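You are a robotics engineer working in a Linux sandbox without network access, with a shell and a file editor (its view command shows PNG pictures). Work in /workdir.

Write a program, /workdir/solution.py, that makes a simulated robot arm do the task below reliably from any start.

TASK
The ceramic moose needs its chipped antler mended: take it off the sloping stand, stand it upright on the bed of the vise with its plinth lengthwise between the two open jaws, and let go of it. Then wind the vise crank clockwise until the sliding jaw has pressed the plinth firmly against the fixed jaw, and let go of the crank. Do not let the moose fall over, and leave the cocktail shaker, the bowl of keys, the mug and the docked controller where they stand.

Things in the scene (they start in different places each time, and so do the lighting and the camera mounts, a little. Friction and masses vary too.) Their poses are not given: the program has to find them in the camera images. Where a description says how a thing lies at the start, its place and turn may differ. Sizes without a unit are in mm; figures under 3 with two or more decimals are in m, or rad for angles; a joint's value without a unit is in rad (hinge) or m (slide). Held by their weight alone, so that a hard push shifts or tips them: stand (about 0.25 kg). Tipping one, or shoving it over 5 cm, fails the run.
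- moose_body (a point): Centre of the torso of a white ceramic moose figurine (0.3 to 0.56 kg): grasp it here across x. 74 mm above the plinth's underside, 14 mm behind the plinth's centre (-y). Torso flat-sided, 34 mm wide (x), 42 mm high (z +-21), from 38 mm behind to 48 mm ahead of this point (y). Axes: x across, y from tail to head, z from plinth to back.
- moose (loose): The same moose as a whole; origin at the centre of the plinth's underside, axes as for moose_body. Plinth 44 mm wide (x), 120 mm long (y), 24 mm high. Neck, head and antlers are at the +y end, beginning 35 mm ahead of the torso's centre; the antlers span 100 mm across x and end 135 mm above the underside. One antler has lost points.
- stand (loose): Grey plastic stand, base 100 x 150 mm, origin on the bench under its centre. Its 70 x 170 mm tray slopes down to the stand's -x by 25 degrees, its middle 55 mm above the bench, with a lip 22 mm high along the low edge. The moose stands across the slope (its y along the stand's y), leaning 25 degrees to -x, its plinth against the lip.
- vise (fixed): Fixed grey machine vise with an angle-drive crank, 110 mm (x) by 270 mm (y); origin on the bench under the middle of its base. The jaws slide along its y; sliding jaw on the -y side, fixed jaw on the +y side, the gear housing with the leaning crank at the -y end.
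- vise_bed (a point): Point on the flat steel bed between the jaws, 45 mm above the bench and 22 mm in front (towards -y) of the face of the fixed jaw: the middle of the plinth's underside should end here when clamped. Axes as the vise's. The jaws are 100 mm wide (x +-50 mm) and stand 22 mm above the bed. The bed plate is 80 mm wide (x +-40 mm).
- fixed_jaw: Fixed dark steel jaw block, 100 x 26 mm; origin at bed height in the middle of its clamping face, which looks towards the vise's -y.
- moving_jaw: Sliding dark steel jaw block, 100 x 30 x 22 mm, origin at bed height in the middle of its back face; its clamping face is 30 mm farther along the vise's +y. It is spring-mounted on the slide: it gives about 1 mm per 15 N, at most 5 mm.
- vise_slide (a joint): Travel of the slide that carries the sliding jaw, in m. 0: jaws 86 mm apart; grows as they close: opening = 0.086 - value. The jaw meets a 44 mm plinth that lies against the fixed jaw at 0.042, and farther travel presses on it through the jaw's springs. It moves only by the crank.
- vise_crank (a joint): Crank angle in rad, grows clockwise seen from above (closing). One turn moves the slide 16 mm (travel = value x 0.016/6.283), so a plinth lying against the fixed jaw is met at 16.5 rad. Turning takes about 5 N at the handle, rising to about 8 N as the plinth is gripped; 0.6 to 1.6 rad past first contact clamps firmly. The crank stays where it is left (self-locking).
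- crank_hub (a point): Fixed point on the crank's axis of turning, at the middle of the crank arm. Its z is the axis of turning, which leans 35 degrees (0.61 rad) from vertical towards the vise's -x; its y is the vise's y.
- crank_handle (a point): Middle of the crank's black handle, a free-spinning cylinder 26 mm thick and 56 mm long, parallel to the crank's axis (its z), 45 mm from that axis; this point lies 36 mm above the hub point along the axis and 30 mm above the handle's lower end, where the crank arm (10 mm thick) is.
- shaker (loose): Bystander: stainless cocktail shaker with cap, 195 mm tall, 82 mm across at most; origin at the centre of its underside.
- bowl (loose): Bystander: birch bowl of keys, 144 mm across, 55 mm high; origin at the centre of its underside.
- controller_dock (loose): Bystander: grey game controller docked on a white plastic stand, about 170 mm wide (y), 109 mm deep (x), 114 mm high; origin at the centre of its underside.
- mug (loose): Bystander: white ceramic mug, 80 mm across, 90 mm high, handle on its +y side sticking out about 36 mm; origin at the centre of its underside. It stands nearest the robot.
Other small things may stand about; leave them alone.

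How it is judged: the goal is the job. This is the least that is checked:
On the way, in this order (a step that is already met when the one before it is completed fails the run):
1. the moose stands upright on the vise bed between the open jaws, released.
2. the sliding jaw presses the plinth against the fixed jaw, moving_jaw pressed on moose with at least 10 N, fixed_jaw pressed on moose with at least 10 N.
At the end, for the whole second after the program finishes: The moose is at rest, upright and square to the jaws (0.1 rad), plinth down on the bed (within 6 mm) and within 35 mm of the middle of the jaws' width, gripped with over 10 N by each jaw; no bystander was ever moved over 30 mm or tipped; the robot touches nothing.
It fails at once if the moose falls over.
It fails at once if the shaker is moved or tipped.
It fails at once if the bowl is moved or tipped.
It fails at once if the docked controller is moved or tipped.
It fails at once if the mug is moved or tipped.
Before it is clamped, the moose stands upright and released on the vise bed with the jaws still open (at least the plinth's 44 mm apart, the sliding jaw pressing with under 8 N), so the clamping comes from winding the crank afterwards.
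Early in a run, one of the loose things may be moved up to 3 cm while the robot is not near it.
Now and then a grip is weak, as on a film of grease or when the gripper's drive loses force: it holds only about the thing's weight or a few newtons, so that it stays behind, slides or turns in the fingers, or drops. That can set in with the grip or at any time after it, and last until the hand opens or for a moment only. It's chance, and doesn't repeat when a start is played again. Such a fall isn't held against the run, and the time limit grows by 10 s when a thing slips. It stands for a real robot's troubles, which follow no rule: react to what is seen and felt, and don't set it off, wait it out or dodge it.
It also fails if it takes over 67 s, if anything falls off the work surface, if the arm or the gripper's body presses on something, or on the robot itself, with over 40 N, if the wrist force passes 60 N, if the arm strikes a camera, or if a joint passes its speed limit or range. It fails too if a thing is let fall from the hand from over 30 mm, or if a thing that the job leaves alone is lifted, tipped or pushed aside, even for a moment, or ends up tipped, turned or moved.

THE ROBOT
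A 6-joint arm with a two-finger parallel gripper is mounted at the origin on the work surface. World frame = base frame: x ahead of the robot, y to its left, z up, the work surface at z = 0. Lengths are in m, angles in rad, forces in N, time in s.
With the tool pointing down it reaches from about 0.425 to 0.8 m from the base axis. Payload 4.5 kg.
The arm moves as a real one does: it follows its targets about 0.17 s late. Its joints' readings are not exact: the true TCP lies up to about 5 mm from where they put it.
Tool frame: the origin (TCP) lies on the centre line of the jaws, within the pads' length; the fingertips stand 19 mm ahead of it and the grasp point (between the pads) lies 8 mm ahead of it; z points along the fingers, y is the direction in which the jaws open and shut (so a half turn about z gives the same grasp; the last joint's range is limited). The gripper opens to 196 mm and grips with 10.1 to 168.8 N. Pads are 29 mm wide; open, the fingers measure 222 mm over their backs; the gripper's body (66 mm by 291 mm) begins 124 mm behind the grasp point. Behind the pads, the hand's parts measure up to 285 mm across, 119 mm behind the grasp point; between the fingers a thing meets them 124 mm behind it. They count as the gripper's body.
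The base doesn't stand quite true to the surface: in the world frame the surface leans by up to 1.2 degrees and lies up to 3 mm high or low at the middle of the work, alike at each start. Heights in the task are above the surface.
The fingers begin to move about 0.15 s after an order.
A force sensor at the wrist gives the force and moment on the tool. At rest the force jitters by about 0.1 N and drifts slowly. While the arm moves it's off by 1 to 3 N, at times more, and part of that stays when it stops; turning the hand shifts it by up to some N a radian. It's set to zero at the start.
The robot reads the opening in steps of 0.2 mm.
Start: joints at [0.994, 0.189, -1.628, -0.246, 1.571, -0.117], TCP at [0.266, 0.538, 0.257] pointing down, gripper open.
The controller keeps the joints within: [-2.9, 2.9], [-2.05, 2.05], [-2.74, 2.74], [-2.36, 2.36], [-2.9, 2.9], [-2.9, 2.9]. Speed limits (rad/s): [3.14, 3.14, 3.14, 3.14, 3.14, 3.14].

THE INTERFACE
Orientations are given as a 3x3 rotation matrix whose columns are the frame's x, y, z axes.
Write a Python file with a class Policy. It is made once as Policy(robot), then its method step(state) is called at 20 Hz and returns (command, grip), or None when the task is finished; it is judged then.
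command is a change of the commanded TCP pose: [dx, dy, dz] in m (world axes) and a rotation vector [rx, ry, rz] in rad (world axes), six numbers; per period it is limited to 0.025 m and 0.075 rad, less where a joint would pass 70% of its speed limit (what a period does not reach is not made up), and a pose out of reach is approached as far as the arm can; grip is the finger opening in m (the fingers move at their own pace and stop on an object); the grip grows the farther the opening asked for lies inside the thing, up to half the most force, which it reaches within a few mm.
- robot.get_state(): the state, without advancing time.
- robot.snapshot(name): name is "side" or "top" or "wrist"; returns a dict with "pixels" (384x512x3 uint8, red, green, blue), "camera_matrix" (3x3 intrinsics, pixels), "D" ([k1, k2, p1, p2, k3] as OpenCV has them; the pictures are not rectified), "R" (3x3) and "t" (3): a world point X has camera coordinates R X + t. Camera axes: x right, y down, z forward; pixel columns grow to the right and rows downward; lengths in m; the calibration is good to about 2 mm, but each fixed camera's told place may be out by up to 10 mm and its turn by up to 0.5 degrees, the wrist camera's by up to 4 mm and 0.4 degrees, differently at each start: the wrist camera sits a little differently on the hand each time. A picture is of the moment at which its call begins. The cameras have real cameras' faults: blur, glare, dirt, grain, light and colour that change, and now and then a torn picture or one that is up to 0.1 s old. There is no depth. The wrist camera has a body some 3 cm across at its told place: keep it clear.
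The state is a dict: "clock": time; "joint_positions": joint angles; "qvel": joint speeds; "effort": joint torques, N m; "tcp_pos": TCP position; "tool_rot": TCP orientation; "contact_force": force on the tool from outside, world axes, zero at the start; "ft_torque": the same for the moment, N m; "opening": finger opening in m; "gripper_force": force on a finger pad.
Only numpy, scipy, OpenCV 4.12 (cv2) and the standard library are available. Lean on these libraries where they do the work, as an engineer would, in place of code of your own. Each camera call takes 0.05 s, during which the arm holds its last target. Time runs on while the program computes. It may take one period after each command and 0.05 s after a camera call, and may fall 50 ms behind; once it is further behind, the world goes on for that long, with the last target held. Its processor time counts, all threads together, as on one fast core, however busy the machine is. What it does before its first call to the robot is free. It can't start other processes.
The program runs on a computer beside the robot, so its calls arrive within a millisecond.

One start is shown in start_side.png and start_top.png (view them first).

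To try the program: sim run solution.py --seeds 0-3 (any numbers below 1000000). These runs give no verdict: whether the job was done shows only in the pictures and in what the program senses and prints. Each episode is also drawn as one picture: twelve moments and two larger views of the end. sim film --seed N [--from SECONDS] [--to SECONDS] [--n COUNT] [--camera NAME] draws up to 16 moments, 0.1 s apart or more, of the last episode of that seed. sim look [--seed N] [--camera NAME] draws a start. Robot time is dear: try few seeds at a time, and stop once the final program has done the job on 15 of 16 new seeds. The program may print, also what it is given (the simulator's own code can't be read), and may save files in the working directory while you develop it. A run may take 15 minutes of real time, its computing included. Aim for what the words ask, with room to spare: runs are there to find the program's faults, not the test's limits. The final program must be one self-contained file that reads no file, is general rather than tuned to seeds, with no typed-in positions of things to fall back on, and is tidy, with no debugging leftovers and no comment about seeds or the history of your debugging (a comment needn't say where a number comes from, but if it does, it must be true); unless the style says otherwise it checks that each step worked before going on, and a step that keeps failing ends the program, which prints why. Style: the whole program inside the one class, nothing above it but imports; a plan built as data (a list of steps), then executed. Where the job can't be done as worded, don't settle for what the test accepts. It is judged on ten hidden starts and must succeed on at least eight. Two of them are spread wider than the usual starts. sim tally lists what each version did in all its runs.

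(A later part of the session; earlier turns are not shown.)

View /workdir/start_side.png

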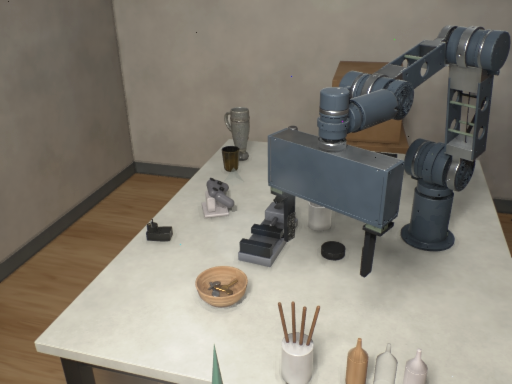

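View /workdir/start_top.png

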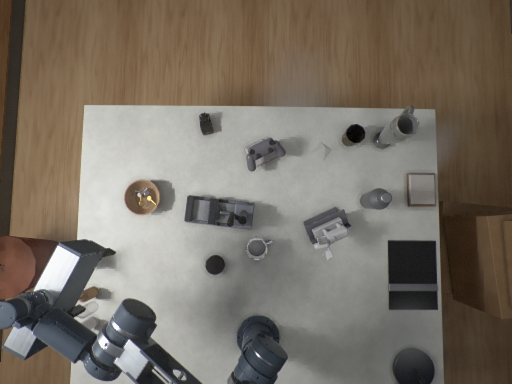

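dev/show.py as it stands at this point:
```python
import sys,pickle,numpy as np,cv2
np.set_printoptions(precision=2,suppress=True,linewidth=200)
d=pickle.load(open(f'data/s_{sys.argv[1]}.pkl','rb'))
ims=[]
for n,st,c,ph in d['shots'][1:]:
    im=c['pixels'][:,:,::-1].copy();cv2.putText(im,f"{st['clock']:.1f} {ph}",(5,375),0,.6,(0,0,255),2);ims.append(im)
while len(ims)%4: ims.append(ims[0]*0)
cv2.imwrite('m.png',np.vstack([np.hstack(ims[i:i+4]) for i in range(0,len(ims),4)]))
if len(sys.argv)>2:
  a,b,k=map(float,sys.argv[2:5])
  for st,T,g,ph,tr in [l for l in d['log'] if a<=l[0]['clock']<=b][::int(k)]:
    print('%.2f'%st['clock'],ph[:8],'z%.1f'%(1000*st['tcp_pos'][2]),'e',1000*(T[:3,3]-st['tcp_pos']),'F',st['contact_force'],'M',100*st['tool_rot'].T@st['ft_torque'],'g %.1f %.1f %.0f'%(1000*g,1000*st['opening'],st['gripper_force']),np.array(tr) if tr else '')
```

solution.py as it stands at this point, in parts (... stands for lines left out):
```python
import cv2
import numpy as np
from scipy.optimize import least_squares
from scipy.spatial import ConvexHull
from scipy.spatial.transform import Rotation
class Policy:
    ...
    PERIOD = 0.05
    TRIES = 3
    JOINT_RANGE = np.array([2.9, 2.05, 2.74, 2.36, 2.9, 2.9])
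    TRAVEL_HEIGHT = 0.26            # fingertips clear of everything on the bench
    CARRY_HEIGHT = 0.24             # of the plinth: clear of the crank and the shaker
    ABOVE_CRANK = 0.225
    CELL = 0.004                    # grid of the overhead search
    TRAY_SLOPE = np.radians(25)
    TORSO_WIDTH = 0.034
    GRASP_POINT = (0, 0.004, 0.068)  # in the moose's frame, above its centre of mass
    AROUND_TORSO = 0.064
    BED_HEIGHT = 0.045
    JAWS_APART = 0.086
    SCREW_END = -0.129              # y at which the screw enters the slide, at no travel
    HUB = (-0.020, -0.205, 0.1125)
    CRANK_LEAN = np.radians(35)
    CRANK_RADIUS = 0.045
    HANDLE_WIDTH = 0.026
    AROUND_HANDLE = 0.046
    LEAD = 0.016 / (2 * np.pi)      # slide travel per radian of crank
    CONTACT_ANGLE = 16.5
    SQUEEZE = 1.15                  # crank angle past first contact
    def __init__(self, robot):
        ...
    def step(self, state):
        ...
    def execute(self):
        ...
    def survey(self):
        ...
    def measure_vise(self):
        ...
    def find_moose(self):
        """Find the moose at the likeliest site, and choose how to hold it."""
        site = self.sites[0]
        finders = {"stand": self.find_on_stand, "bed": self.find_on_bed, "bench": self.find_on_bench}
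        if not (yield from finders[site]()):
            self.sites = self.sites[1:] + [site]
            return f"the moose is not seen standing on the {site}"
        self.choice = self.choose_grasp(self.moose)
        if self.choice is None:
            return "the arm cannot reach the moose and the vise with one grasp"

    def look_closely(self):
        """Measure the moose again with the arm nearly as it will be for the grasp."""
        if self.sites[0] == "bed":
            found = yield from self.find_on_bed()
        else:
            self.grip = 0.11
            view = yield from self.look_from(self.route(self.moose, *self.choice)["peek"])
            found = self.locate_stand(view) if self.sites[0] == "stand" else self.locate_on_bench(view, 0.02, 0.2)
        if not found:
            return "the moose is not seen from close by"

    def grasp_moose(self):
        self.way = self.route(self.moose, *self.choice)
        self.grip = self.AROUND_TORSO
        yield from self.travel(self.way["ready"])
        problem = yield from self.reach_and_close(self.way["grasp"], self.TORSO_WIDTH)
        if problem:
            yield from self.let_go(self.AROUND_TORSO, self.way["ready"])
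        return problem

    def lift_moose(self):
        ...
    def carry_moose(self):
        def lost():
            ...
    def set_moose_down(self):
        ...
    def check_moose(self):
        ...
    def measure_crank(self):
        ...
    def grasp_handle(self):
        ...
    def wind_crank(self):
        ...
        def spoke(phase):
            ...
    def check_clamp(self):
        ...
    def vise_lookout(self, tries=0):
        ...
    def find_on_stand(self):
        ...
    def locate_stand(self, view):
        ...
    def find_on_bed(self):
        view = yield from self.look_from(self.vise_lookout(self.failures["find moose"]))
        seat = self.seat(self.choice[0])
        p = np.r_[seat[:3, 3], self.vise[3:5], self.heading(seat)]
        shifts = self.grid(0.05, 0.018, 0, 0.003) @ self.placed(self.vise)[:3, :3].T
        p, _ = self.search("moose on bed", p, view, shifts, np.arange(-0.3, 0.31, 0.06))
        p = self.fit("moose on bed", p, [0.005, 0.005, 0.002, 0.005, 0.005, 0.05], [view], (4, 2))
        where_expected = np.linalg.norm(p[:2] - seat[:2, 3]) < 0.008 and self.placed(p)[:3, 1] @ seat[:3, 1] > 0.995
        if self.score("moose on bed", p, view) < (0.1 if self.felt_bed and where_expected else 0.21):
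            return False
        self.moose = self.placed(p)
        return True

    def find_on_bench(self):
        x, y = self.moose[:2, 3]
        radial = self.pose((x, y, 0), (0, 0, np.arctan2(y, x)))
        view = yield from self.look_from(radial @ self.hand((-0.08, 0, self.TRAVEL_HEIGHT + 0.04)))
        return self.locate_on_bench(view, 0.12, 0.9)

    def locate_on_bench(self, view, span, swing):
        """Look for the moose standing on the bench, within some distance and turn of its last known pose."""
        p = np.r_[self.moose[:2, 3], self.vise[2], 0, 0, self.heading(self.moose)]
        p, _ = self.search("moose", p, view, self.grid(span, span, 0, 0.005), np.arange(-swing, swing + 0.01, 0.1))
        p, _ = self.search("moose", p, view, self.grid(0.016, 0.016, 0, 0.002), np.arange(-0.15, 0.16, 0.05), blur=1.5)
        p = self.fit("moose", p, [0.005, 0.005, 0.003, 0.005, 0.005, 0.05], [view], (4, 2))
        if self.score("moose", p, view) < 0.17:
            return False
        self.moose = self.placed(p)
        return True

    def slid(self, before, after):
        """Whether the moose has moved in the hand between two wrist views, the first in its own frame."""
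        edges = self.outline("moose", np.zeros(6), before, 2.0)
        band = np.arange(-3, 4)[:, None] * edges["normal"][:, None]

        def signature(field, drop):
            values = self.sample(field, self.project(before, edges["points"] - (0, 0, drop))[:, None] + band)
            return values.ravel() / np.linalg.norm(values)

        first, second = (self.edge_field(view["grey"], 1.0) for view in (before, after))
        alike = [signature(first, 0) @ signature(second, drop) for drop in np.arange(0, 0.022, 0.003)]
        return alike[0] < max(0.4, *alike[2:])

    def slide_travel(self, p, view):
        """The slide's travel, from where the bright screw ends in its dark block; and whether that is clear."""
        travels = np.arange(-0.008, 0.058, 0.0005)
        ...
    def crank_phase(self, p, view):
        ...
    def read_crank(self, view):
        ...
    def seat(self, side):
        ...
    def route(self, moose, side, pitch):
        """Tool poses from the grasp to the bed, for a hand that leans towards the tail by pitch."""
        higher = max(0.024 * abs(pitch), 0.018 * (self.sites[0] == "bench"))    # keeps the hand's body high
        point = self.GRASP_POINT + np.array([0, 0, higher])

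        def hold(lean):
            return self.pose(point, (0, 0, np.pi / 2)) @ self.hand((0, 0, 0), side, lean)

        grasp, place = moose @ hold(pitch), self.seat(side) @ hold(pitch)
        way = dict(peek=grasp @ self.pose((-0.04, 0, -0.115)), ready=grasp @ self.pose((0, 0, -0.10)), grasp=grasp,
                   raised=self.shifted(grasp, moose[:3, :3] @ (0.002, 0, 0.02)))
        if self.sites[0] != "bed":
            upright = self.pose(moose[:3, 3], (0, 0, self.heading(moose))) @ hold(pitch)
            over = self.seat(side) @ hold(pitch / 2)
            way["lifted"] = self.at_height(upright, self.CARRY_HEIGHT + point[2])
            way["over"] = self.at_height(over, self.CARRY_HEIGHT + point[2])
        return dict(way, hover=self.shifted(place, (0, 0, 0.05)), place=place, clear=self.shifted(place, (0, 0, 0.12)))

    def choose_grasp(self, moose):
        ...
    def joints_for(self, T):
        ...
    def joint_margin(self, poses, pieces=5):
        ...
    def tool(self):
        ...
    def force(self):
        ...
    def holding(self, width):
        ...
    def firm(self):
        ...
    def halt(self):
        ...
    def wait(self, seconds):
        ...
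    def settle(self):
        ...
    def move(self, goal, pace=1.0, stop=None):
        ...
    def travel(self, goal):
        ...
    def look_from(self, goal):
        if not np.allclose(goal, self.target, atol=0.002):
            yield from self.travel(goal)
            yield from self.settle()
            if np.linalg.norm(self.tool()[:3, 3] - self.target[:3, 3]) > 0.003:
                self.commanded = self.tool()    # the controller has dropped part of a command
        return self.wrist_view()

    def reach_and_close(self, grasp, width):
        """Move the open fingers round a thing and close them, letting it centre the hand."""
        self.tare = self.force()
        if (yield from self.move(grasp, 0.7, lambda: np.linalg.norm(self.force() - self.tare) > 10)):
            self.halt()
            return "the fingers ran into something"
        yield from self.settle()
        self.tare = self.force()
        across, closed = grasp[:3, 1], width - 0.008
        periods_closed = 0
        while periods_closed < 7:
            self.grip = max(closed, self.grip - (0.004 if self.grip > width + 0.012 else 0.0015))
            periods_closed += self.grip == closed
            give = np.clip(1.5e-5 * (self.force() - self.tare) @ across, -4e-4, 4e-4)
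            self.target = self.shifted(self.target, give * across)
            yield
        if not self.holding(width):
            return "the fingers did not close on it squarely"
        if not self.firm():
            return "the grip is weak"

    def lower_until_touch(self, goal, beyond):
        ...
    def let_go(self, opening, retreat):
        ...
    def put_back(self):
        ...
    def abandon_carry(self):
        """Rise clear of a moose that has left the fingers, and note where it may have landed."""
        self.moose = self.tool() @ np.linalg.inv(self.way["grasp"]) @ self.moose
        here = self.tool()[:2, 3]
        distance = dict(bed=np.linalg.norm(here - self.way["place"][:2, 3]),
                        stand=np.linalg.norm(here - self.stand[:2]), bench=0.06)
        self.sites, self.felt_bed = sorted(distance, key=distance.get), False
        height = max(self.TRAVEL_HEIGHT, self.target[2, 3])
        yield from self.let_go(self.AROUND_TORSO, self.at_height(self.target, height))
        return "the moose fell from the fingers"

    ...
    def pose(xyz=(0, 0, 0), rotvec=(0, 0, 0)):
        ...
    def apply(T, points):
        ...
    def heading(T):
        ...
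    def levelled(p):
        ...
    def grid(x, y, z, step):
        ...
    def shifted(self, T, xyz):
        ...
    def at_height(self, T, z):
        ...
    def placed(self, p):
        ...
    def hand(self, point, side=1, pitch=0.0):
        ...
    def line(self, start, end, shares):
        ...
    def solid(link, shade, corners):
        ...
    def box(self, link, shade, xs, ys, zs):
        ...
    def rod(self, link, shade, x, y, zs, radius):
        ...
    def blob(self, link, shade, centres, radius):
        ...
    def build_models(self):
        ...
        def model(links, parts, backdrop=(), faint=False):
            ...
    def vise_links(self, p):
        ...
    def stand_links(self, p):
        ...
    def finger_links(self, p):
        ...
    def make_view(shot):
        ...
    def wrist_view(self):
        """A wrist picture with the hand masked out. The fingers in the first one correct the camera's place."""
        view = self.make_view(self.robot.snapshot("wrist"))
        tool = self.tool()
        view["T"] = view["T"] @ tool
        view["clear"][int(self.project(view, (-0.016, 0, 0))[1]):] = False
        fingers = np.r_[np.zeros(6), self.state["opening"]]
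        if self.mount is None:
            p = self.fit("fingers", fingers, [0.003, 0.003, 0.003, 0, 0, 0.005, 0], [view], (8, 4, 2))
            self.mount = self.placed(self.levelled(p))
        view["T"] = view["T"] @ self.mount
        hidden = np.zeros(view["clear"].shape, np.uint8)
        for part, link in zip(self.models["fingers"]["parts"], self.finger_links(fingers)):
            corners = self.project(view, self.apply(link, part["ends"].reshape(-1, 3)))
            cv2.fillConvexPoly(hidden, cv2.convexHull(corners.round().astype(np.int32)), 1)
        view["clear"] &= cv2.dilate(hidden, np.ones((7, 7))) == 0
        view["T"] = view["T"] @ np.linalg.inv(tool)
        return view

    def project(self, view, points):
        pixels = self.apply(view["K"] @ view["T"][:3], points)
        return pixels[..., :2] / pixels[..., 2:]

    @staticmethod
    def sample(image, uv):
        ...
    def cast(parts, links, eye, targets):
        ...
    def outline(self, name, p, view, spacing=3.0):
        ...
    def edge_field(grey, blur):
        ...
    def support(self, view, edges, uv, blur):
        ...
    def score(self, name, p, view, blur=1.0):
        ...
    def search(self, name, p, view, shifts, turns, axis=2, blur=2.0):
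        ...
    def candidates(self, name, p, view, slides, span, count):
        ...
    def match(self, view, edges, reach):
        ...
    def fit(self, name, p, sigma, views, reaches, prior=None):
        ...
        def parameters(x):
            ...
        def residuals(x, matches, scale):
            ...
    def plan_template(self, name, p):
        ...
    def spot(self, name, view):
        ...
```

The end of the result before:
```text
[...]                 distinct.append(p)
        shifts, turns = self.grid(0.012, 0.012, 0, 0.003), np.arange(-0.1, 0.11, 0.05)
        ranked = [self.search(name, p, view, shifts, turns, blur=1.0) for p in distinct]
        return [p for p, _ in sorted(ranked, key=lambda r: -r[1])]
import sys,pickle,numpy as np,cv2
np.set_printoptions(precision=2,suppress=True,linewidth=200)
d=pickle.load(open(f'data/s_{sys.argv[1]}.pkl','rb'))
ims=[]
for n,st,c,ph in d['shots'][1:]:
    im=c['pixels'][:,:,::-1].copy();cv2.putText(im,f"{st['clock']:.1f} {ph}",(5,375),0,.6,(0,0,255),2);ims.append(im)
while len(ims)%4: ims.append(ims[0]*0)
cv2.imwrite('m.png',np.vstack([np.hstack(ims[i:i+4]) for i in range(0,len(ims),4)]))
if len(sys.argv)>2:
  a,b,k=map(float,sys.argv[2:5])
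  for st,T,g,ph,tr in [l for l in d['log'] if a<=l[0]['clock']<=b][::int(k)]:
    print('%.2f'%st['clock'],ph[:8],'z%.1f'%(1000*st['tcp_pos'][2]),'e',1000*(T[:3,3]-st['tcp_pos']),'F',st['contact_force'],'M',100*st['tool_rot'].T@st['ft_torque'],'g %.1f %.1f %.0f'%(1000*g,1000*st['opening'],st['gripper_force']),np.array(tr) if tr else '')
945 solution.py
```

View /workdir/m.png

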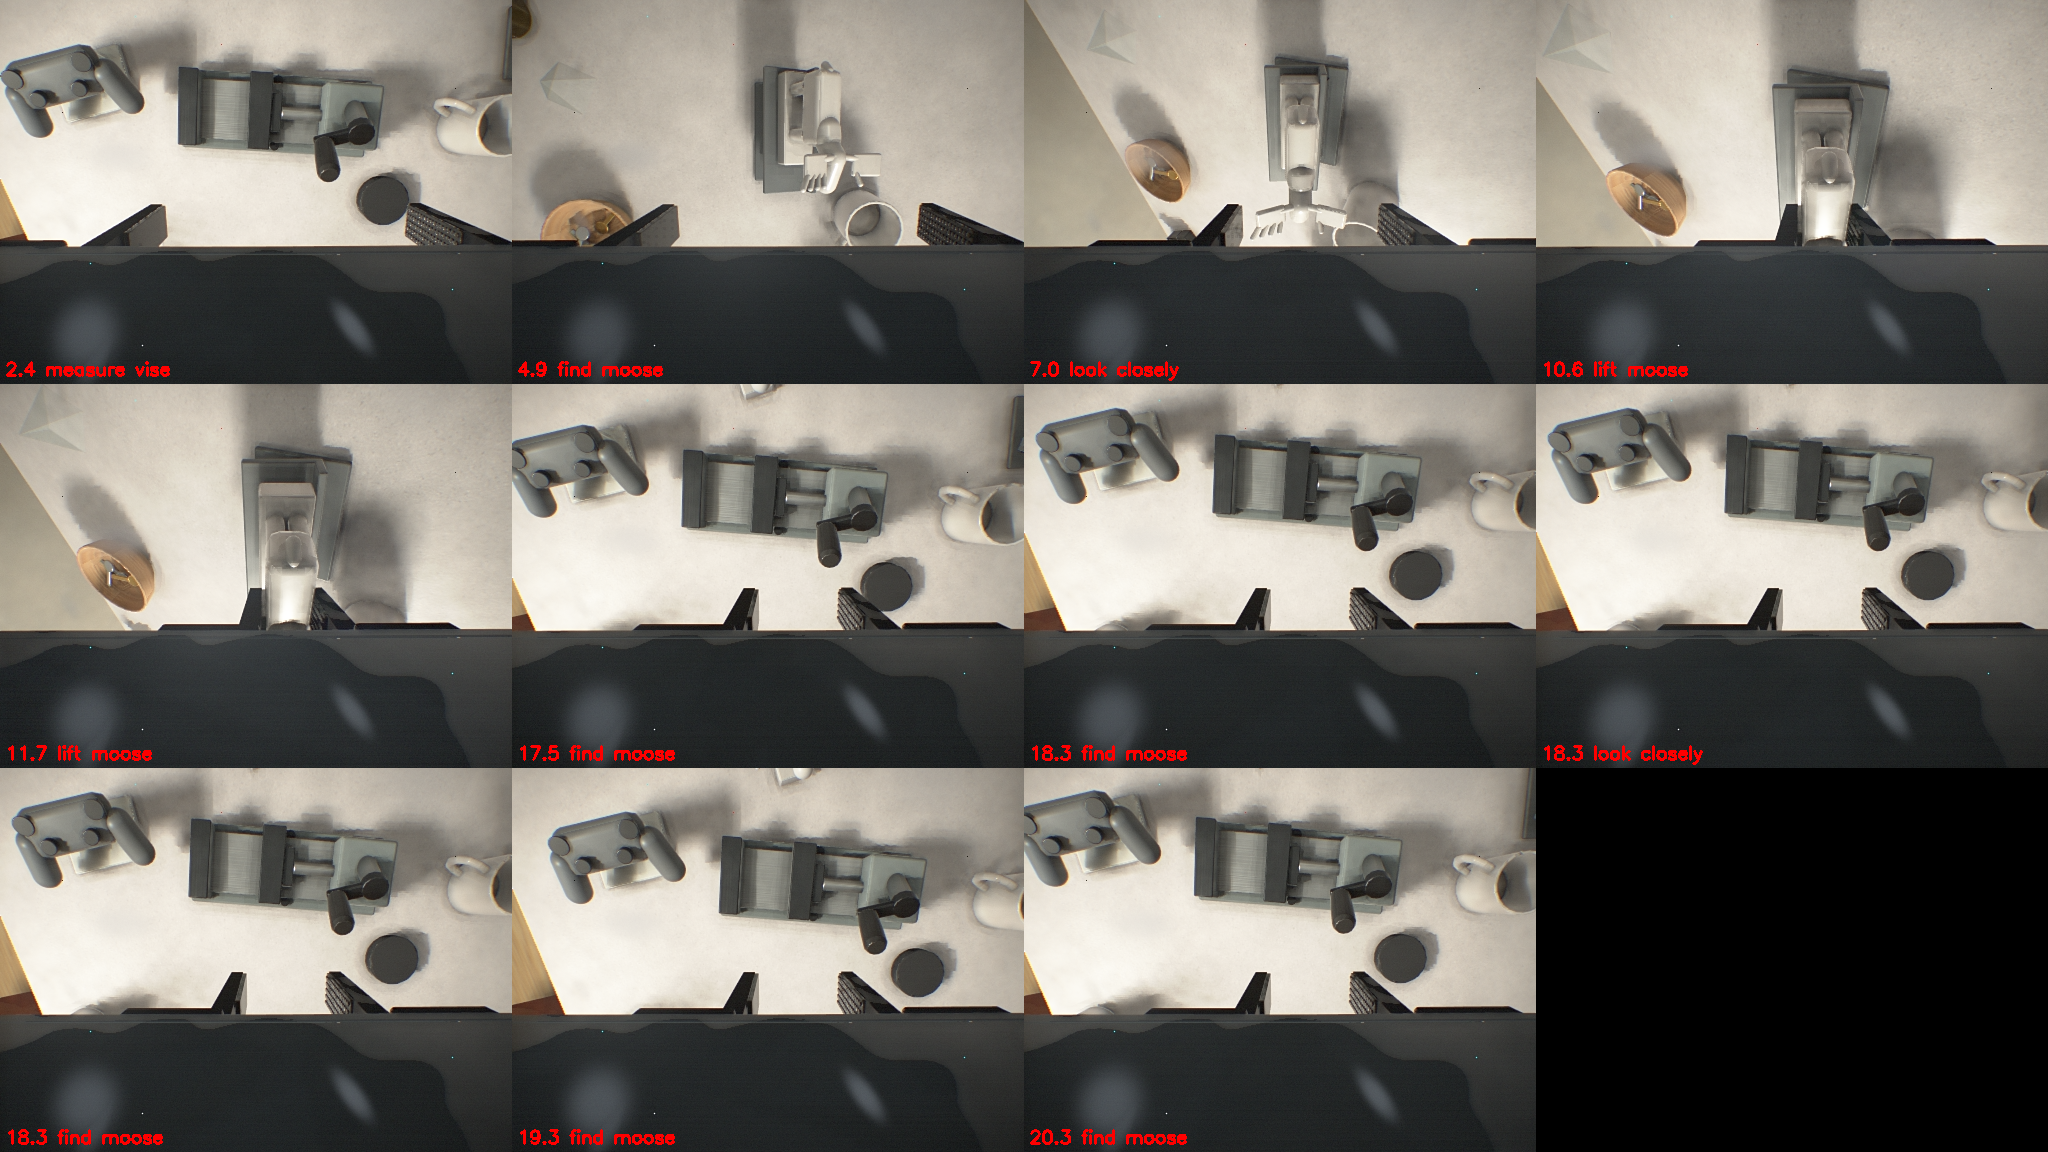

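```bash
cd /workdir && cp solution.py dev/before_bench2.py && python3 - <<'E'
exec(open('dev/ed.py').read())
between('    def find_on_bench(self):','    def slid(self','''    def find_on_bench(self):
        """Look for the moose standing anywhere on the bench around where it fell, near and then farther out."""
        bearing = self.pose(rotvec=(0, 0, np.arctan2(self.moose[1, 3], self.moose[0, 3])))
        for radius in (0.45, 0.60):
            view = yield from self.look_from(bearing @ self.hand((radius, 0, self.TRAVEL_HEIGHT + 0.04)))
            middle = self.apply(bearing, (radius + 0.1, 0, self.vise[2]))
            guesses = [np.r_[middle, 0, 0, yaw] for yaw in np.arange(14) * 0.45]
            if self.locate_on_bench(view, guesses, self.grid(0.2, 0.2, 0, 0.008)):
                return True
        return False

    def locate_on_bench(self, view, guesses, shifts):
        """Look for the upright moose at some shifts from some guesses, ignoring the vise's edges."""
        free = view["clear"] & ~self.silhouette("vise", self.vise, view)
        view["fields"] = {blur: self.edge_field(view["grey"], blur) * free[..., None] for blur in (1.0, 1.5, 2.5)}
        found = [self.search("moose", p, view, shifts, (-0.15, 0, 0.15), blur=2.5) for p in guesses]
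        fits = []
        for p, _ in sorted(found, key=lambda f: -f[1])[:5]:
            p, _ = self.search("moose", p, view, self.grid(0.016, 0.016, 0, 0.002), np.arange(-3, 4) * 0.05, blur=1.5)
            p = self.fit("moose", p, [0.005, 0.005, 0.003, 0.005, 0.005, 0.05], [view], (4, 2))
            fits.append((self.score("moose", p, view), p))
        score, best = max(fits, key=lambda fit: fit[0])
        if score < 0.22:
            return False
        self.moose = self.placed(best)
        return True

''')
rep('''            found = self.locate_stand(view) if self.sites[0] == "stand" else self.locate_on_bench(view, 0.02, 0.2)
''','''            if self.sites[0] == "stand":
                found = self.locate_stand(view)
            else:
                p = np.r_[self.moose[:3, 3], 0, 0, self.heading(self.moose)]
                found = self.locate_on_bench(view, [p], np.zeros((1, 3)))
''')
between('        hidden = np.zeros(view','        view["T"] = view["T"] @ np.linalg.inv(tool)','''        view["clear"] &= ~self.silhouette("fingers", fingers, view)
''')
rep('''    def project(self, view''','''    def silhouette(self, name, p, view):
        """The pixels that a model covers, with a narrow margin."""
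        model = self.models[name]
        links = model["links"](p)
        covered = np.zeros(view["clear"].shape, np.uint8)
        for part in model["parts"]:
            corners = self.project(view, self.apply(links[part["link"]], part["ends"].reshape(-1, 3)))
            cv2.fillConvexPoly(covered, cv2.convexHull(corners.round().astype(np.int32)), 1)
        return cv2.dilate(covered, np.ones((7, 7))) > 0

    def project(self, view''')
rep('''else 0.21):''','''else 0.21 if self.felt_bed else 0.25):''')
rep('''        if self.score("moose on bed", p, view) < (0.1 if self.felt_bed and where_expected else 0.21 if self.felt_bed else 0.25):
''','''        enough = 0.25 if not self.felt_bed else 0.1 if where_expected else 0.21
        if self.score("moose on bed", p, view) < enough:
''')
rep('''        problem = yield from self.reach_and_close(self.way["grasp"], self.TORSO_WIDTH)''','''        pace = 0.7 if self.sites[0] == "stand" else 0.25
        problem = yield from self.reach_and_close(self.way["grasp"], self.TORSO_WIDTH, pace)''')
rep('def reach_and_close(self, grasp, width):','def reach_and_close(self, grasp, width, pace=0.7):')
rep('self.move(grasp, 0.7, lambda','self.move(grasp, pace, lambda')
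save()
E
diff dev/before_bench2.py solution.py | head -120
(cat solution.py dev/log.py dev/inj.py; echo "MODE='slide';K=62") > dev/run.py; sim run dev/run.py --seeds 112
```

```text
156c156,160
<             found = self.locate_stand(view) if self.sites[0] == "stand" else self.locate_on_bench(view, 0.02, 0.2)
---
>             if self.sites[0] == "stand":
>                 found = self.locate_stand(view)
>             else:
>                 p = np.r_[self.moose[:3, 3], 0, 0, self.heading(self.moose)]
>                 found = self.locate_on_bench(view, [p], np.zeros((1, 3)))
164c168,169
<         problem = yield from self.reach_and_close(self.way["grasp"], self.TORSO_WIDTH)
---
>         pace = 0.7 if self.sites[0] == "stand" else 0.25
>         problem = yield from self.reach_and_close(self.way["grasp"], self.TORSO_WIDTH, pace)
317c322,323
<         if self.score("moose on bed", p, view) < (0.1 if self.felt_bed and where_expected else 0.21):
---
>         enough = 0.25 if not self.felt_bed else 0.1 if where_expected else 0.21
>         if self.score("moose on bed", p, view) < enough:
323,334c329,350
<         x, y = self.moose[:2, 3]
<         radial = self.pose((x, y, 0), (0, 0, np.arctan2(y, x)))
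<         view = yield from self.look_from(radial @ self.hand((-0.08, 0, self.TRAVEL_HEIGHT + 0.04)))
<         return self.locate_on_bench(view, 0.12, 0.9)
< 
<     def locate_on_bench(self, view, span, swing):
<         """Look for the moose standing on the bench, within some distance and turn of its last known pose."""
<         p = np.r_[self.moose[:2, 3], self.vise[2], 0, 0, self.heading(self.moose)]
<         p, _ = self.search("moose", p, view, self.grid(span, span, 0, 0.005), np.arange(-swing, swing + 0.01, 0.1))
<         p, _ = self.search("moose", p, view, self.grid(0.016, 0.016, 0, 0.002), np.arange(-0.15, 0.16, 0.05), blur=1.5)
<         p = self.fit("moose", p, [0.005, 0.005, 0.003, 0.005, 0.005, 0.05], [view], (4, 2))
<         if self.score("moose", p, view) < 0.17:
---
>         """Look for the moose standing anywhere on the bench around where it fell, near and then farther out."""
>         bearing = self.pose(rotvec=(0, 0, np.arctan2(self.moose[1, 3], self.moose[0, 3])))
>         for radius in (0.45, 0.60):
>             view = yield from self.look_from(bearing @ self.hand((radius, 0, self.TRAVEL_HEIGHT + 0.04)))
>             middle = self.apply(bearing, (radius + 0.1, 0, self.vise[2]))
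>             guesses = [np.r_[middle, 0, 0, yaw] for yaw in np.arange(14) * 0.45]
>             if self.locate_on_bench(view, guesses, self.grid(0.2, 0.2, 0, 0.008)):
>                 return True
>         return False
> 
>     def locate_on_bench(self, view, guesses, shifts):
>         """Look for the upright moose at some shifts from some guesses, ignoring the vise's edges."""
>         free = view["clear"] & ~self.silhouette("vise", self.vise, view)
>         view["fields"] = {blur: self.edge_field(view["grey"], blur) * free[..., None] for blur in (1.0, 1.5, 2.5)}
>         found = [self.search("moose", p, view, shifts, (-0.15, 0, 0.15), blur=2.5) for p in guesses]
>         fits = []
>         for p, _ in sorted(found, key=lambda f: -f[1])[:5]:
>             p, _ = self.search("moose", p, view, self.grid(0.016, 0.016, 0, 0.002), np.arange(-3, 4) * 0.05, blur=1.5)
>             p = self.fit("moose", p, [0.005, 0.005, 0.003, 0.005, 0.005, 0.05], [view], (4, 2))
>             fits.append((self.score("moose", p, view), p))
>         score, best = max(fits, key=lambda fit: fit[0])
>         if score < 0.22:
336c352
<         self.moose = self.placed(p)
---
>         self.moose = self.placed(best)
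510c526
<     def reach_and_close(self, grasp, width):
---
>     def reach_and_close(self, grasp, width, pace=0.7):
513c529
<         if (yield from self.move(grasp, 0.7, lambda: np.linalg.norm(self.force() - self.tare) > 10)):
---
>         if (yield from self.move(grasp, pace, lambda: np.linalg.norm(self.force() - self.tare) > 10)):
748,752c764
<         hidden = np.zeros(view["clear"].shape, np.uint8)
<         for part, link in zip(self.models["fingers"]["parts"], self.finger_links(fingers)):
<             corners = self.project(view, self.apply(link, part["ends"].reshape(-1, 3)))
<             cv2.fillConvexPoly(hidden, cv2.convexHull(corners.round().astype(np.int32)), 1)
<         view["clear"] &= cv2.dilate(hidden, np.ones((7, 7))) == 0
---
>         view["clear"] &= ~self.silhouette("fingers", fingers, view)
754a767,776
> 
>     def silhouette(self, name, p, view):
>         """The pixels that a model covers, with a narrow margin."""
>         model = self.models[name]
>         links = model["links"](p)
>         covered = np.zeros(view["clear"].shape, np.uint8)
>         for part in model["parts"]:
>             corners = self.project(view, self.apply(links[part["link"]], part["ends"].reshape(-1, 3)))
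>             cv2.fillConvexPoly(covered, cv2.convexHull(corners.round().astype(np.int32)), 1)
>         return cv2.dilate(covered, np.ones((7, 7))) > 0
seed 112: ran (53.08 s, 6.43 s of it while the program computed)
  peaks (forces smoothed over 0.04 s; joint_speed as a share of its limit): {'wrist_N': 28.16, 'joint_speed': 0.59}
  printed:
    'carry moose': the moose fell from the fingers; going on from 'find moose'.
    20.3 moose [ 0.2941  0.2428 -0.0023  0.      0.      4.3623] 0.1262376
    20.3 moose [ 0.6361  0.0959 -0.0022 -0.0001  0.0001  0.5967] 0.08885494
    20.3 moose [ 0.6268  0.0974 -0.002  -0.0001  0.0002  0.4919] 0.083260715
    20.3 moose [ 0.6474  0.1669 -0.0026  0.0001 -0.0004  1.1172] 0.109888524
    20.3 moose [ 0.6193  0.1456 -0.0025 -0.0004  0.      3.2918] 0.099052794
    22.3 moose [ 0.557   0.5699 -0.0024  0.0001  0.0004  3.0031] 0.21115379
    22.3 moose [ 0.5793  0.5621 -0.0019 -0.0001  0.0005  3.447 ] 0.24155493
    22.3 moose [ 0.6027  0.465  -0.0025  0.0004  0.0002  0.7114] 0.15912582
    22.3 moose [ 0.6011  0.4664 -0.0022 -0.0001  0.0002  1.4349] 0.13981082
    22.3 moose [ 0.5808  0.5383 -0.0022 -0.      0.0003  2.7156] 0.1952311
    25.5 moose [ 0.5882  0.556  -0.0027 -0.     -0.0002 -2.9867] 0.22251306
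    'grasp moose': the fingers ran into something; going on from 'look closely'.
    29.3 moose [ 0.5905  0.5604 -0.0027  0.0004  0.0001 -2.9165] 0.21621233
    'look closely': the moose is not seen from close by; going on from 'find moose'.
    32.3 moose [ 0.3058  0.5804 -0.0022  0.0001  0.      0.7421] 0.14004149
    32.3 moose [ 0.3018  0.5775 -0.0021 -0.0001  0.      0.6858] 0.13892853
    32.3 moose [ 0.2674  0.5617 -0.0024  0.      0.      1.6444] 0.087191105
    32.3 moose [ 0.2429  0.5983 -0.0021  0.0001  0.0001  5.2589] 0.13292691
    32.3 moose [ 0.2994  0.5968 -0.0016 -0.0001 -0.      3.3979] 0.13496721
    34.3 moose [ 0.3173  0.6445 -0.0021  0.0002 -0.0005  0.4482] 0.20455584
    34.3 moose [ 0.5422  0.562  -0.0023  0.0002 -0.0001  3.335 ] 0.16276652
    34.3 moose [ 0.3263  0.6547 -0.0024  0.0004 -0.0006  0.6196] 0.1976144
    34.3 moose [ 0.3158  0.6561 -0.0023  0.     -0.      1.3601] 0.1746586
    34.3 moose [ 0.5822  0.5361 -0.0023  0.      0.0004  2.9628] 0.19685113
    'find moose': the moose is not seen standing on the bench; going on from 'find moose'.
    36.6 moose on bed [ 0.4631  0.3577  0.0429  0.004   0.0044 -1.8859] 0.145789
    'find moose': the moose is not seen standing on the bed; going on from 'find moose'.
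    'look closely': the moose is not seen from close by; going on from 'find moose'.
    'find moose': the moose is not seen standing on the stand; going on from 'find moose'.
    49.1 moose [ 0.4657 -0.0973 -0.002   0.0001  0.0002  3.1369] 0.19134118
    49.1 moose [ 0.4024 -0.1381 -0.0019  0.0001  0.     -0.082 ] 0.14119099
    49.1 moose [ 0.4586 -0.0964 -0.0026 -0.0009 -0.001   2.9326] 0.19767131
    49.1 moose [ 0.4486 -0.1273 -0.002   0.0003 -0.0004  6.1571] 0.12497549
    49.1 moose [ 0.4444 -0.0949 -0.0023  0.      0.0001  3.4038] 0.14508283
    51.1 moose [ 0.7485 -0.107  -0.002   0.0001  0.0002 -0.0092] 0.1805373
    51.1 moose [ 0.7798 -0.0278 -0.0026  0.0002  0.0004  2.3902] 0.19852126
    51.1 moose [ 0.7827 -0.0427 -0.0021  0.0003  0.0001  2.115 ] 0.19989555
    51.1 moose [ 0.7753 -0.0743 -0.0023  0.0002  0.0001  1.5939] 0.18680204
    51.1 moose [ 0.7239 -0.0117 -0.0021 -0.     -0.      3.904 ] 0.18247229
    Giving up at 'find moose': the moose is not seen standing on the bench.
    saved 0081e6e4
seed 112 drawn, picture: /workdir/pics/film_48_112.png
1 run
```

```bash
cd /workdir && python3 dev/show.py 0081e6e4
```

View /workdir/m.png

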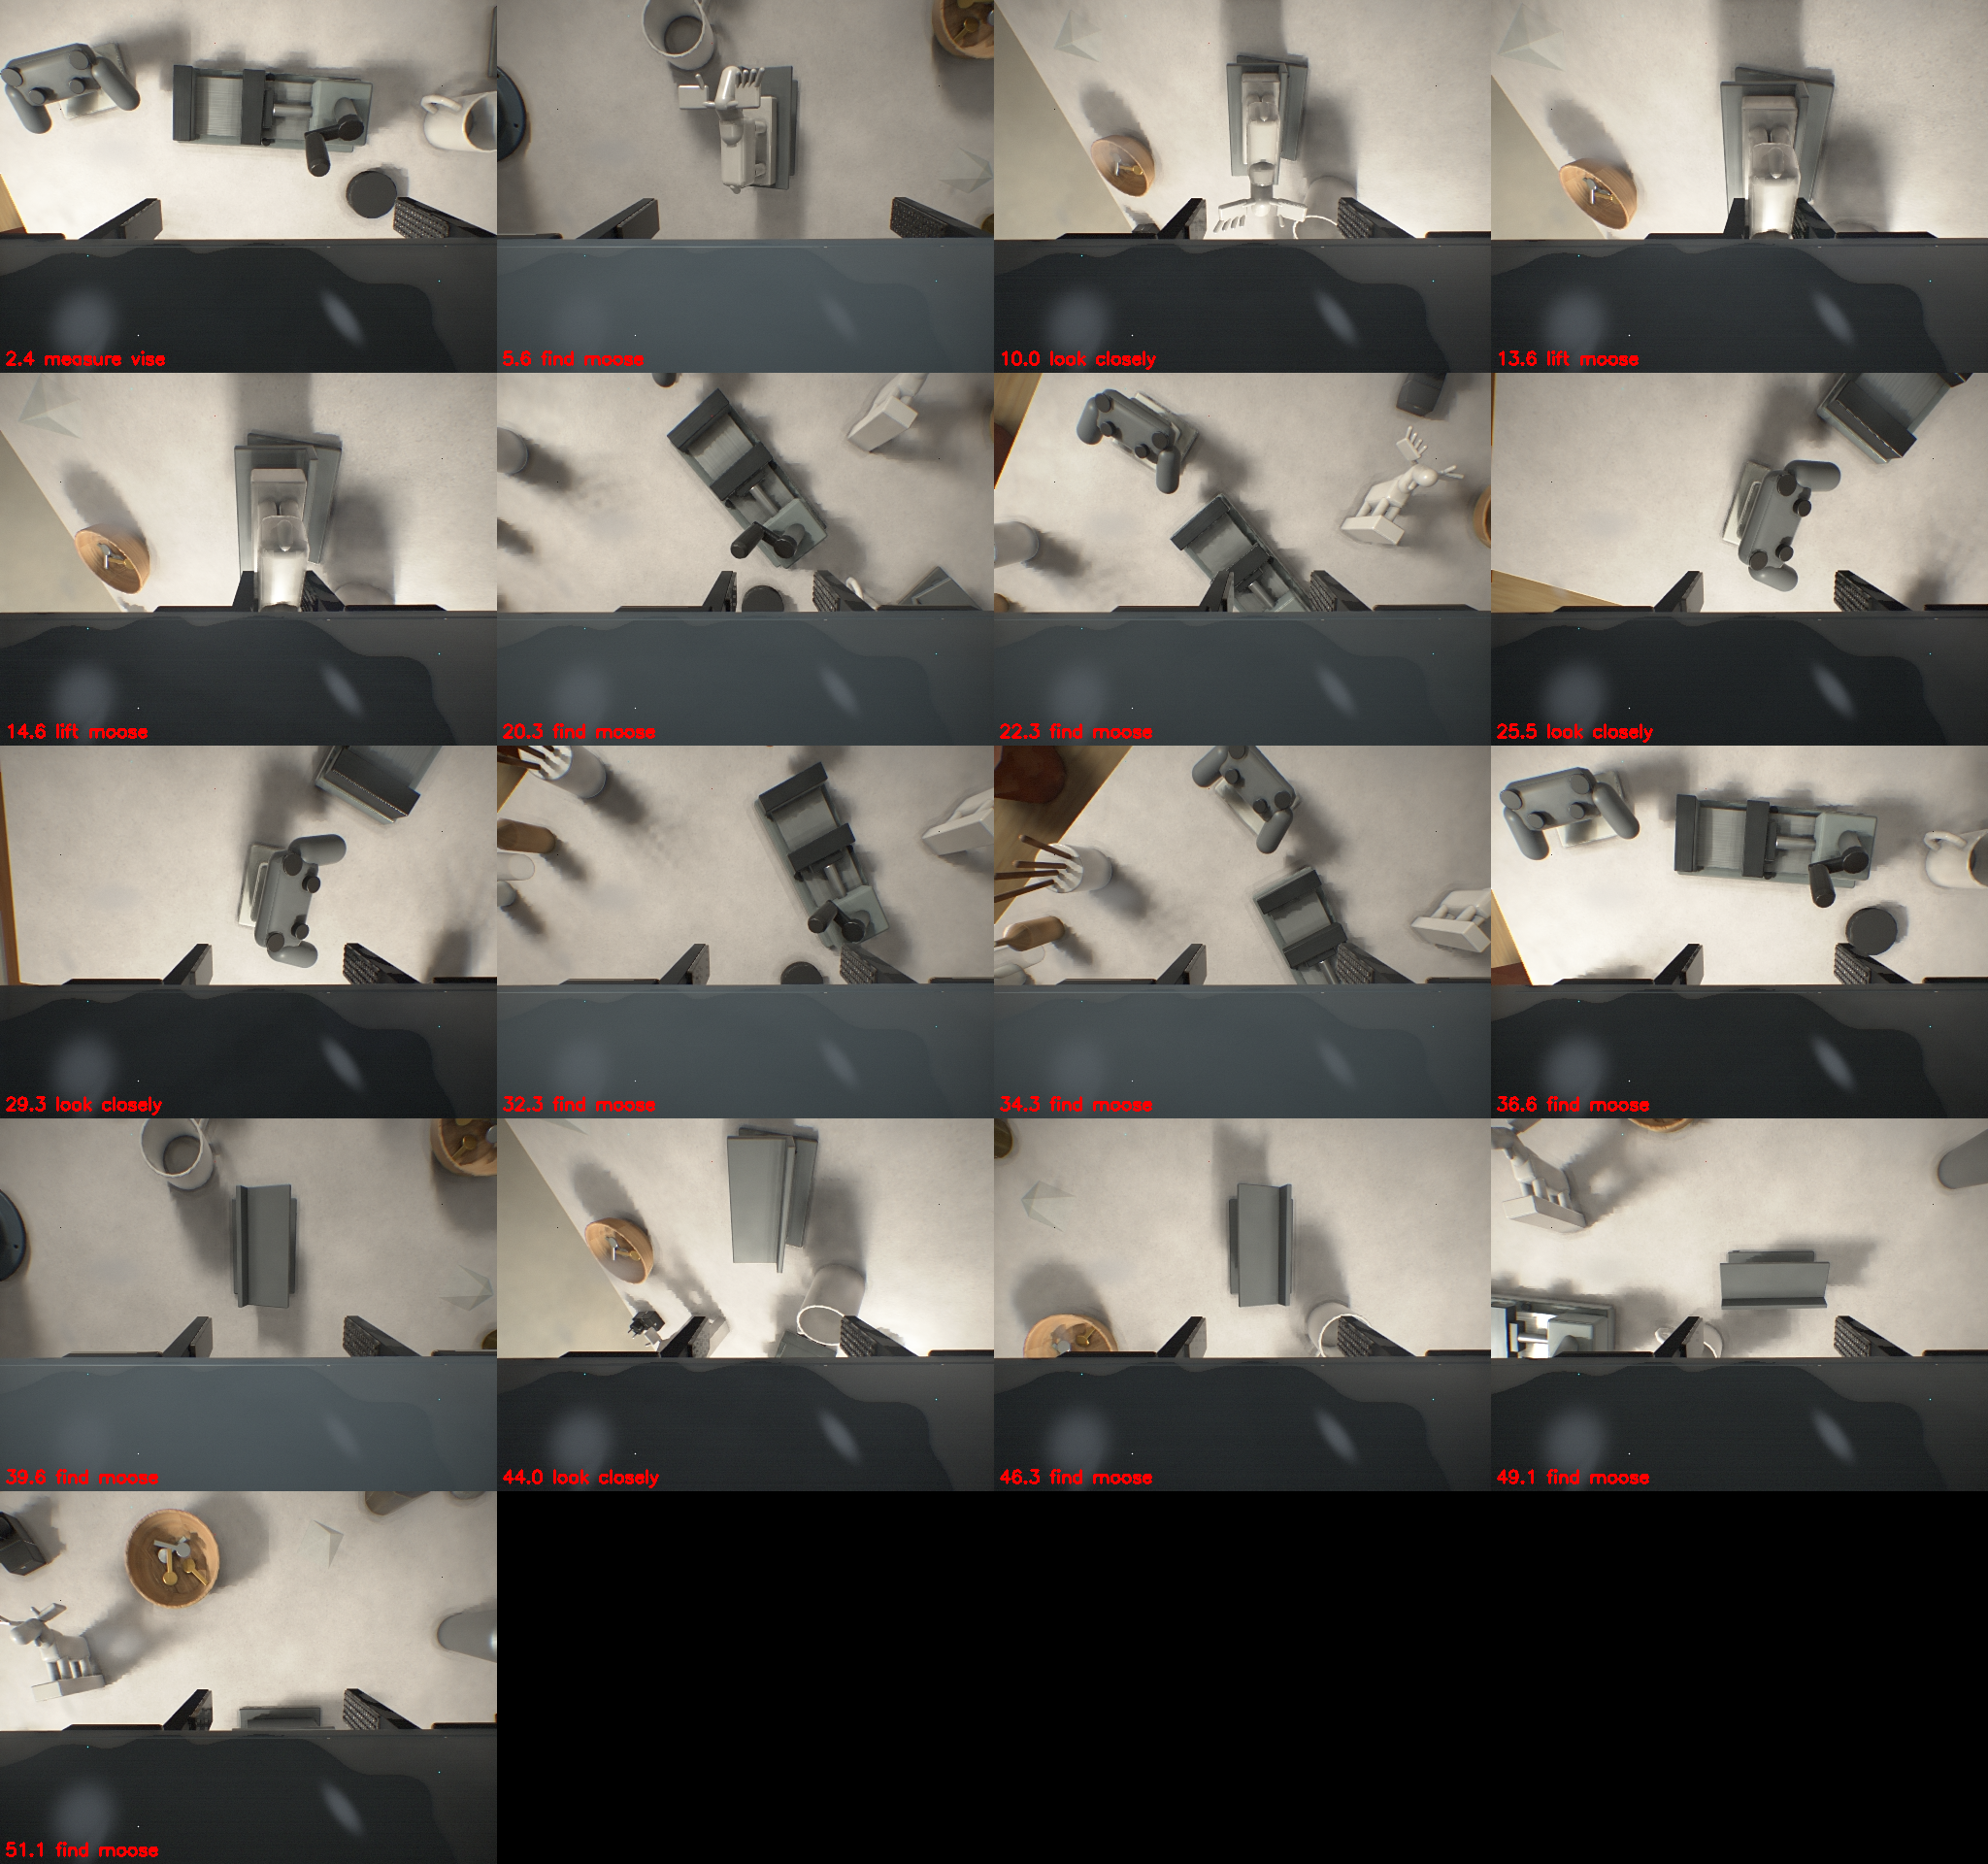

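```bash
cd /workdir && cp dev/before_bench2.py solution.py && python3 - <<'E'
exec(open('dev/ed.py').read())
between('    def find_on_bench(self):','    def slid(self','')
between('        site = self.sites[0]\n','            self.sites = self.sites[1:]','''        site = self.sites[0]
        if not (yield from (self.find_on_stand if site == "stand" else self.find_on_bed)()):
''')
rep('''            view = yield from self.look_from(self.route(self.moose, *self.choice)["peek"])
            found = self.locate_stand(view) if self.sites[0] == "stand" else self.locate_on_bench(view, 0.02, 0.2)
''','''            found = self.locate_stand((yield from self.look_from(self.route(self.moose, *self.choice)["peek"])))
''')
rep('''        if self.score("moose on bed", p, view) < (0.1 if self.felt_bed and where_expected else 0.21):
''','''        enough = 0.25 if not self.felt_bed else 0.1 if where_expected else 0.21
        if self.score("moose on bed", p, view) < enough:
''')
rep('''        problem = yield from self.reach_and_close(self.way["grasp"], self.TORSO_WIDTH)''','''        pace = 0.7 if self.sites[0] == "stand" else 0.3
        problem = yield from self.reach_and_close(self.way["grasp"], self.TORSO_WIDTH, pace)''')
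rep('def reach_and_close(self, grasp, width):','def reach_and_close(self, grasp, width, pace=0.7):')
rep('self.move(grasp, 0.7, lambda','self.move(grasp, pace, lambda')
rep('''        higher = max(0.024 * abs(pitch), 0.018 * (self.sites[0] == "bench"))    # keeps the hand's body high
        point = self.GRASP_POINT + np.array([0, 0, higher])
''','''        point = self.GRASP_POINT + np.array([0, 0, 0.024 * abs(pitch)])     # keeps a leaning hand's body high
''')
rep('if self.sites[0] != "bed":','if self.sites[0] == "stand":')
rep('''        self.moose = self.tool() @ np.linalg.inv(self.way["grasp"]) @ self.moose
        here = self.tool()[:2, 3]
        distance = dict(bed=np.linalg.norm(here - self.way["place"][:2, 3]),
                        stand=np.linalg.norm(here - self.stand[:2]), bench=0.06)
        self.sites, self.felt_bed = sorted(distance, key=distance.get), False
''','''        places = dict(bed=self.way["place"][:2, 3], stand=self.stand[:2])
        self.sites = sorted(places, key=lambda site: np.linalg.norm(places[site] - self.tool()[:2, 3]))
        self.felt_bed = False
''')
save()
E
grep -n '"bench"\|on_bench' solution.py; awk 'length>120' solution.py; python3 -m pyflakes solution.py 2>&1 | head; diff dev/before_bench2.py solution.py; sim run solution.py --seeds 200-203
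```

```text
141,142c141
<         finders = {"stand": self.find_on_stand, "bed": self.find_on_bed, "bench": self.find_on_bench}
<         if not (yield from finders[site]()):
---
>         if not (yield from (self.find_on_stand if site == "stand" else self.find_on_bed)()):
155,156c154
<             view = yield from self.look_from(self.route(self.moose, *self.choice)["peek"])
<             found = self.locate_stand(view) if self.sites[0] == "stand" else self.locate_on_bench(view, 0.02, 0.2)
---
>             found = self.locate_stand((yield from self.look_from(self.route(self.moose, *self.choice)["peek"])))
164c162,163
<         problem = yield from self.reach_and_close(self.way["grasp"], self.TORSO_WIDTH)
---
>         pace = 0.7 if self.sites[0] == "stand" else 0.3
>         problem = yield from self.reach_and_close(self.way["grasp"], self.TORSO_WIDTH, pace)
317,334c316,317
<         if self.score("moose on bed", p, view) < (0.1 if self.felt_bed and where_expected else 0.21):
<             return False
<         self.moose = self.placed(p)
<         return True
< 
<     def find_on_bench(self):
<         x, y = self.moose[:2, 3]
<         radial = self.pose((x, y, 0), (0, 0, np.arctan2(y, x)))
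<         view = yield from self.look_from(radial @ self.hand((-0.08, 0, self.TRAVEL_HEIGHT + 0.04)))
<         return self.locate_on_bench(view, 0.12, 0.9)
< 
<     def locate_on_bench(self, view, span, swing):
<         """Look for the moose standing on the bench, within some distance and turn of its last known pose."""
<         p = np.r_[self.moose[:2, 3], self.vise[2], 0, 0, self.heading(self.moose)]
<         p, _ = self.search("moose", p, view, self.grid(span, span, 0, 0.005), np.arange(-swing, swing + 0.01, 0.1))
<         p, _ = self.search("moose", p, view, self.grid(0.016, 0.016, 0, 0.002), np.arange(-0.15, 0.16, 0.05), blur=1.5)
<         p = self.fit("moose", p, [0.005, 0.005, 0.003, 0.005, 0.005, 0.05], [view], (4, 2))
<         if self.score("moose", p, view) < 0.17:
---
>         enough = 0.25 if not self.felt_bed else 0.1 if where_expected else 0.21
>         if self.score("moose on bed", p, view) < enough:
389,390c372
<         higher = max(0.024 * abs(pitch), 0.018 * (self.sites[0] == "bench"))    # keeps the hand's body high
<         point = self.GRASP_POINT + np.array([0, 0, higher])
---
>         point = self.GRASP_POINT + np.array([0, 0, 0.024 * abs(pitch)])     # keeps a leaning hand's body high
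398c380
<         if self.sites[0] != "bed":
---
>         if self.sites[0] == "stand":
510c492
<     def reach_and_close(self, grasp, width):
---
>     def reach_and_close(self, grasp, width, pace=0.7):
513c495
<         if (yield from self.move(grasp, 0.7, lambda: np.linalg.norm(self.force() - self.tare) > 10)):
---
>         if (yield from self.move(grasp, pace, lambda: np.linalg.norm(self.force() - self.tare) > 10)):
573,577c555,557
<         self.moose = self.tool() @ np.linalg.inv(self.way["grasp"]) @ self.moose
<         here = self.tool()[:2, 3]
<         distance = dict(bed=np.linalg.norm(here - self.way["place"][:2, 3]),
<                         stand=np.linalg.norm(here - self.stand[:2]), bench=0.06)
<         self.sites, self.felt_bed = sorted(distance, key=distance.get), False
---
>         places = dict(bed=self.way["place"][:2, 3], stand=self.stand[:2])
>         self.sites = sorted(places, key=lambda site: np.linalg.norm(places[site] - self.tool()[:2, 3]))
>         self.felt_bed = False
seed 200: ran (37.88 s, 1.57 s of it while the program computed)
  peaks (forces smoothed over 0.04 s; joint_speed as a share of its limit): {'wrist_N': 16.52, 'joint_speed': 0.56}
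  printed:
    The moose is clamped.
seed 201: ran (43.28 s, 1.32 s of it while the program computed)
  peaks (forces smoothed over 0.04 s; joint_speed as a share of its limit): {'wrist_N': 13.03, 'joint_speed': 0.58}
  printed:
    The moose is clamped.
seed 202: ran (40.26 s, 1.56 s of it while the program computed)
  peaks (forces smoothed over 0.04 s; joint_speed as a share of its limit): {'wrist_N': 13.21, 'joint_speed': 0.56}
  printed:
    The moose is clamped.
seed 203: ran (38.28 s, 1.48 s of it while the program computed)
  peaks (forces smoothed over 0.04 s; joint_speed as a share of its limit): {'wrist_N': 14.7, 'joint_speed': 0.56}
  printed:
    The moose is clamped.
seed 200 drawn, picture: /workdir/pics/film_52_200.png
seed 201 drawn, picture: /workdir/pics/film_52_201.png
seed 202 drawn, picture: /workdir/pics/film_52_202.png
seed 203 drawn, picture: /workdir/pics/film_52_203.png
4 run
```

View /workdir/pics/film_52_201.png

```bash
cd /workdir && sim run solution.py --seeds 204-209
```

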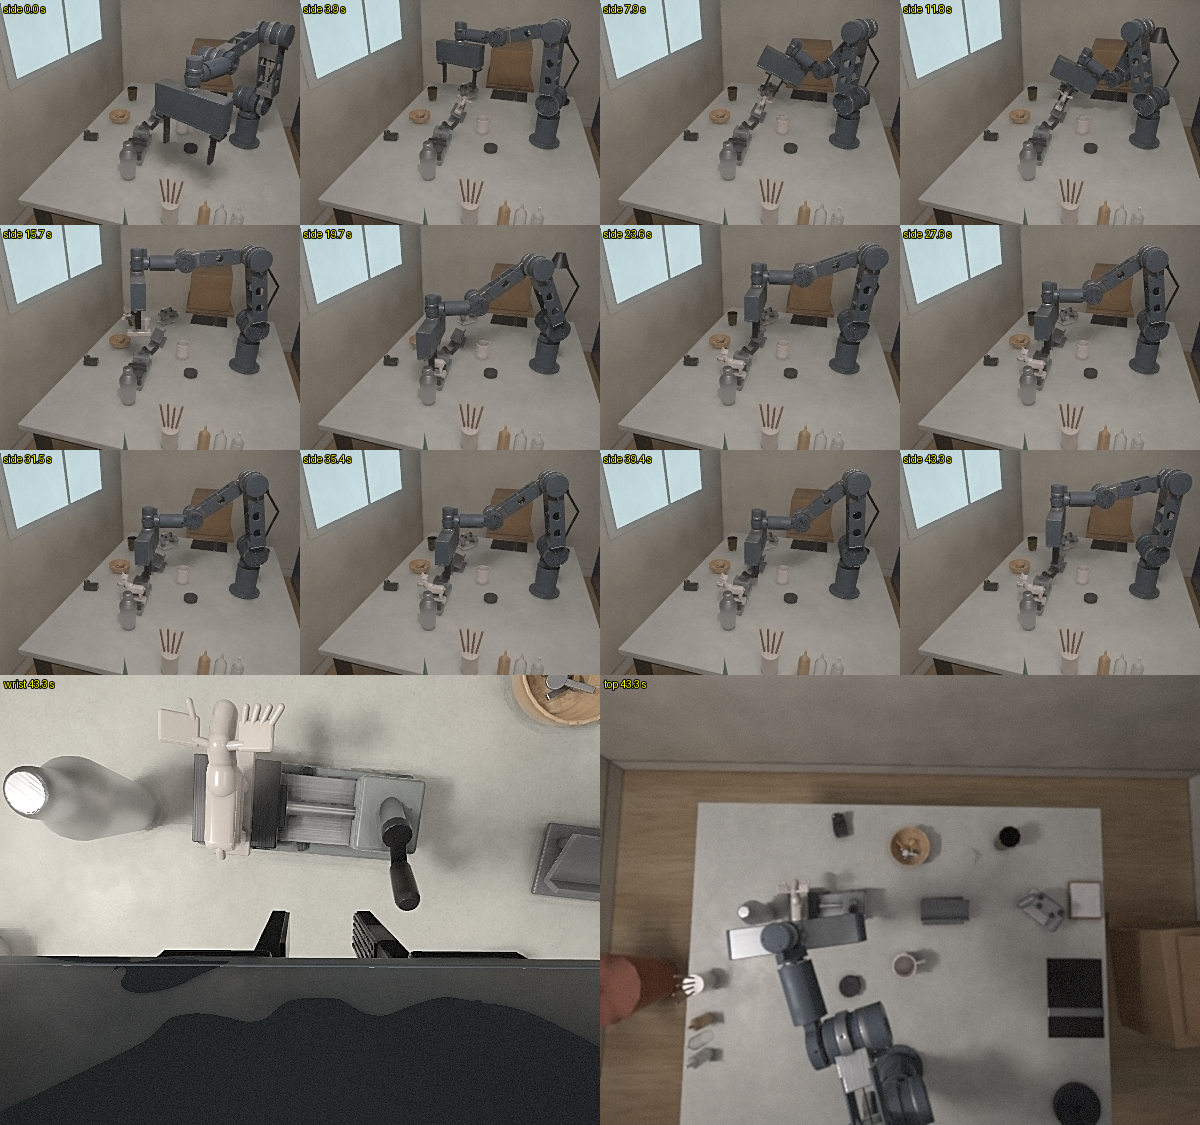

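```text
seed 204: ran (42.23 s, 1.43 s of it while the program computed)
  peaks (forces smoothed over 0.04 s; joint_speed as a share of its limit): {'wrist_N': 17.86, 'joint_speed': 0.59}
  printed:
    The moose is clamped.
seed 205: ran (37.47 s, 1.37 s of it while the program computed)
  peaks (forces smoothed over 0.04 s; joint_speed as a share of its limit): {'wrist_N': 12.8, 'joint_speed': 0.54}
  printed:
    The moose is clamped.
seed 206: ran (48.43 s, 1.93 s of it while the program computed)
  peaks (forces smoothed over 0.04 s; joint_speed as a share of its limit): {'wrist_N': 11.24, 'joint_speed': 0.56}
  printed:
    'grasp moose': the grip is weak; going on from 'look closely'.
    The moose is clamped.
seed 207: ran (45.26 s, 1.96 s of it while the program computed)
  peaks (forces smoothed over 0.04 s; joint_speed as a share of its limit): {'wrist_N': 15.09, 'joint_speed': 0.55}
  printed:
    'grasp moose': the grip is weak; going on from 'look closely'.
    The moose is clamped.
seed 208: ran (41.78 s, 1.62 s of it while the program computed)
  peaks (forces smoothed over 0.04 s; joint_speed as a share of its limit): {'wrist_N': 12.47, 'joint_speed': 0.54}
  printed:
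    The moose is clamped.
seed 209: ran (43.82 s, 1.42 s of it while the program computed)
  peaks (forces smoothed over 0.04 s; joint_speed as a share of its limit): {'wrist_N': 13.04, 'joint_speed': 0.49}
  printed:
    The moose is clamped.
seed 204 drawn, picture: /workdir/pics/film_58_204.png
seed 205 drawn, picture: /workdir/pics/film_58_205.png
seed 206 drawn, picture: /workdir/pics/film_58_206.png
seed 207 drawn, picture: /workdir/pics/film_58_207.png
seed 208 drawn, picture: /workdir/pics/film_58_208.png
seed 209 drawn, picture: /workdir/pics/film_58_209.png
6 run
```

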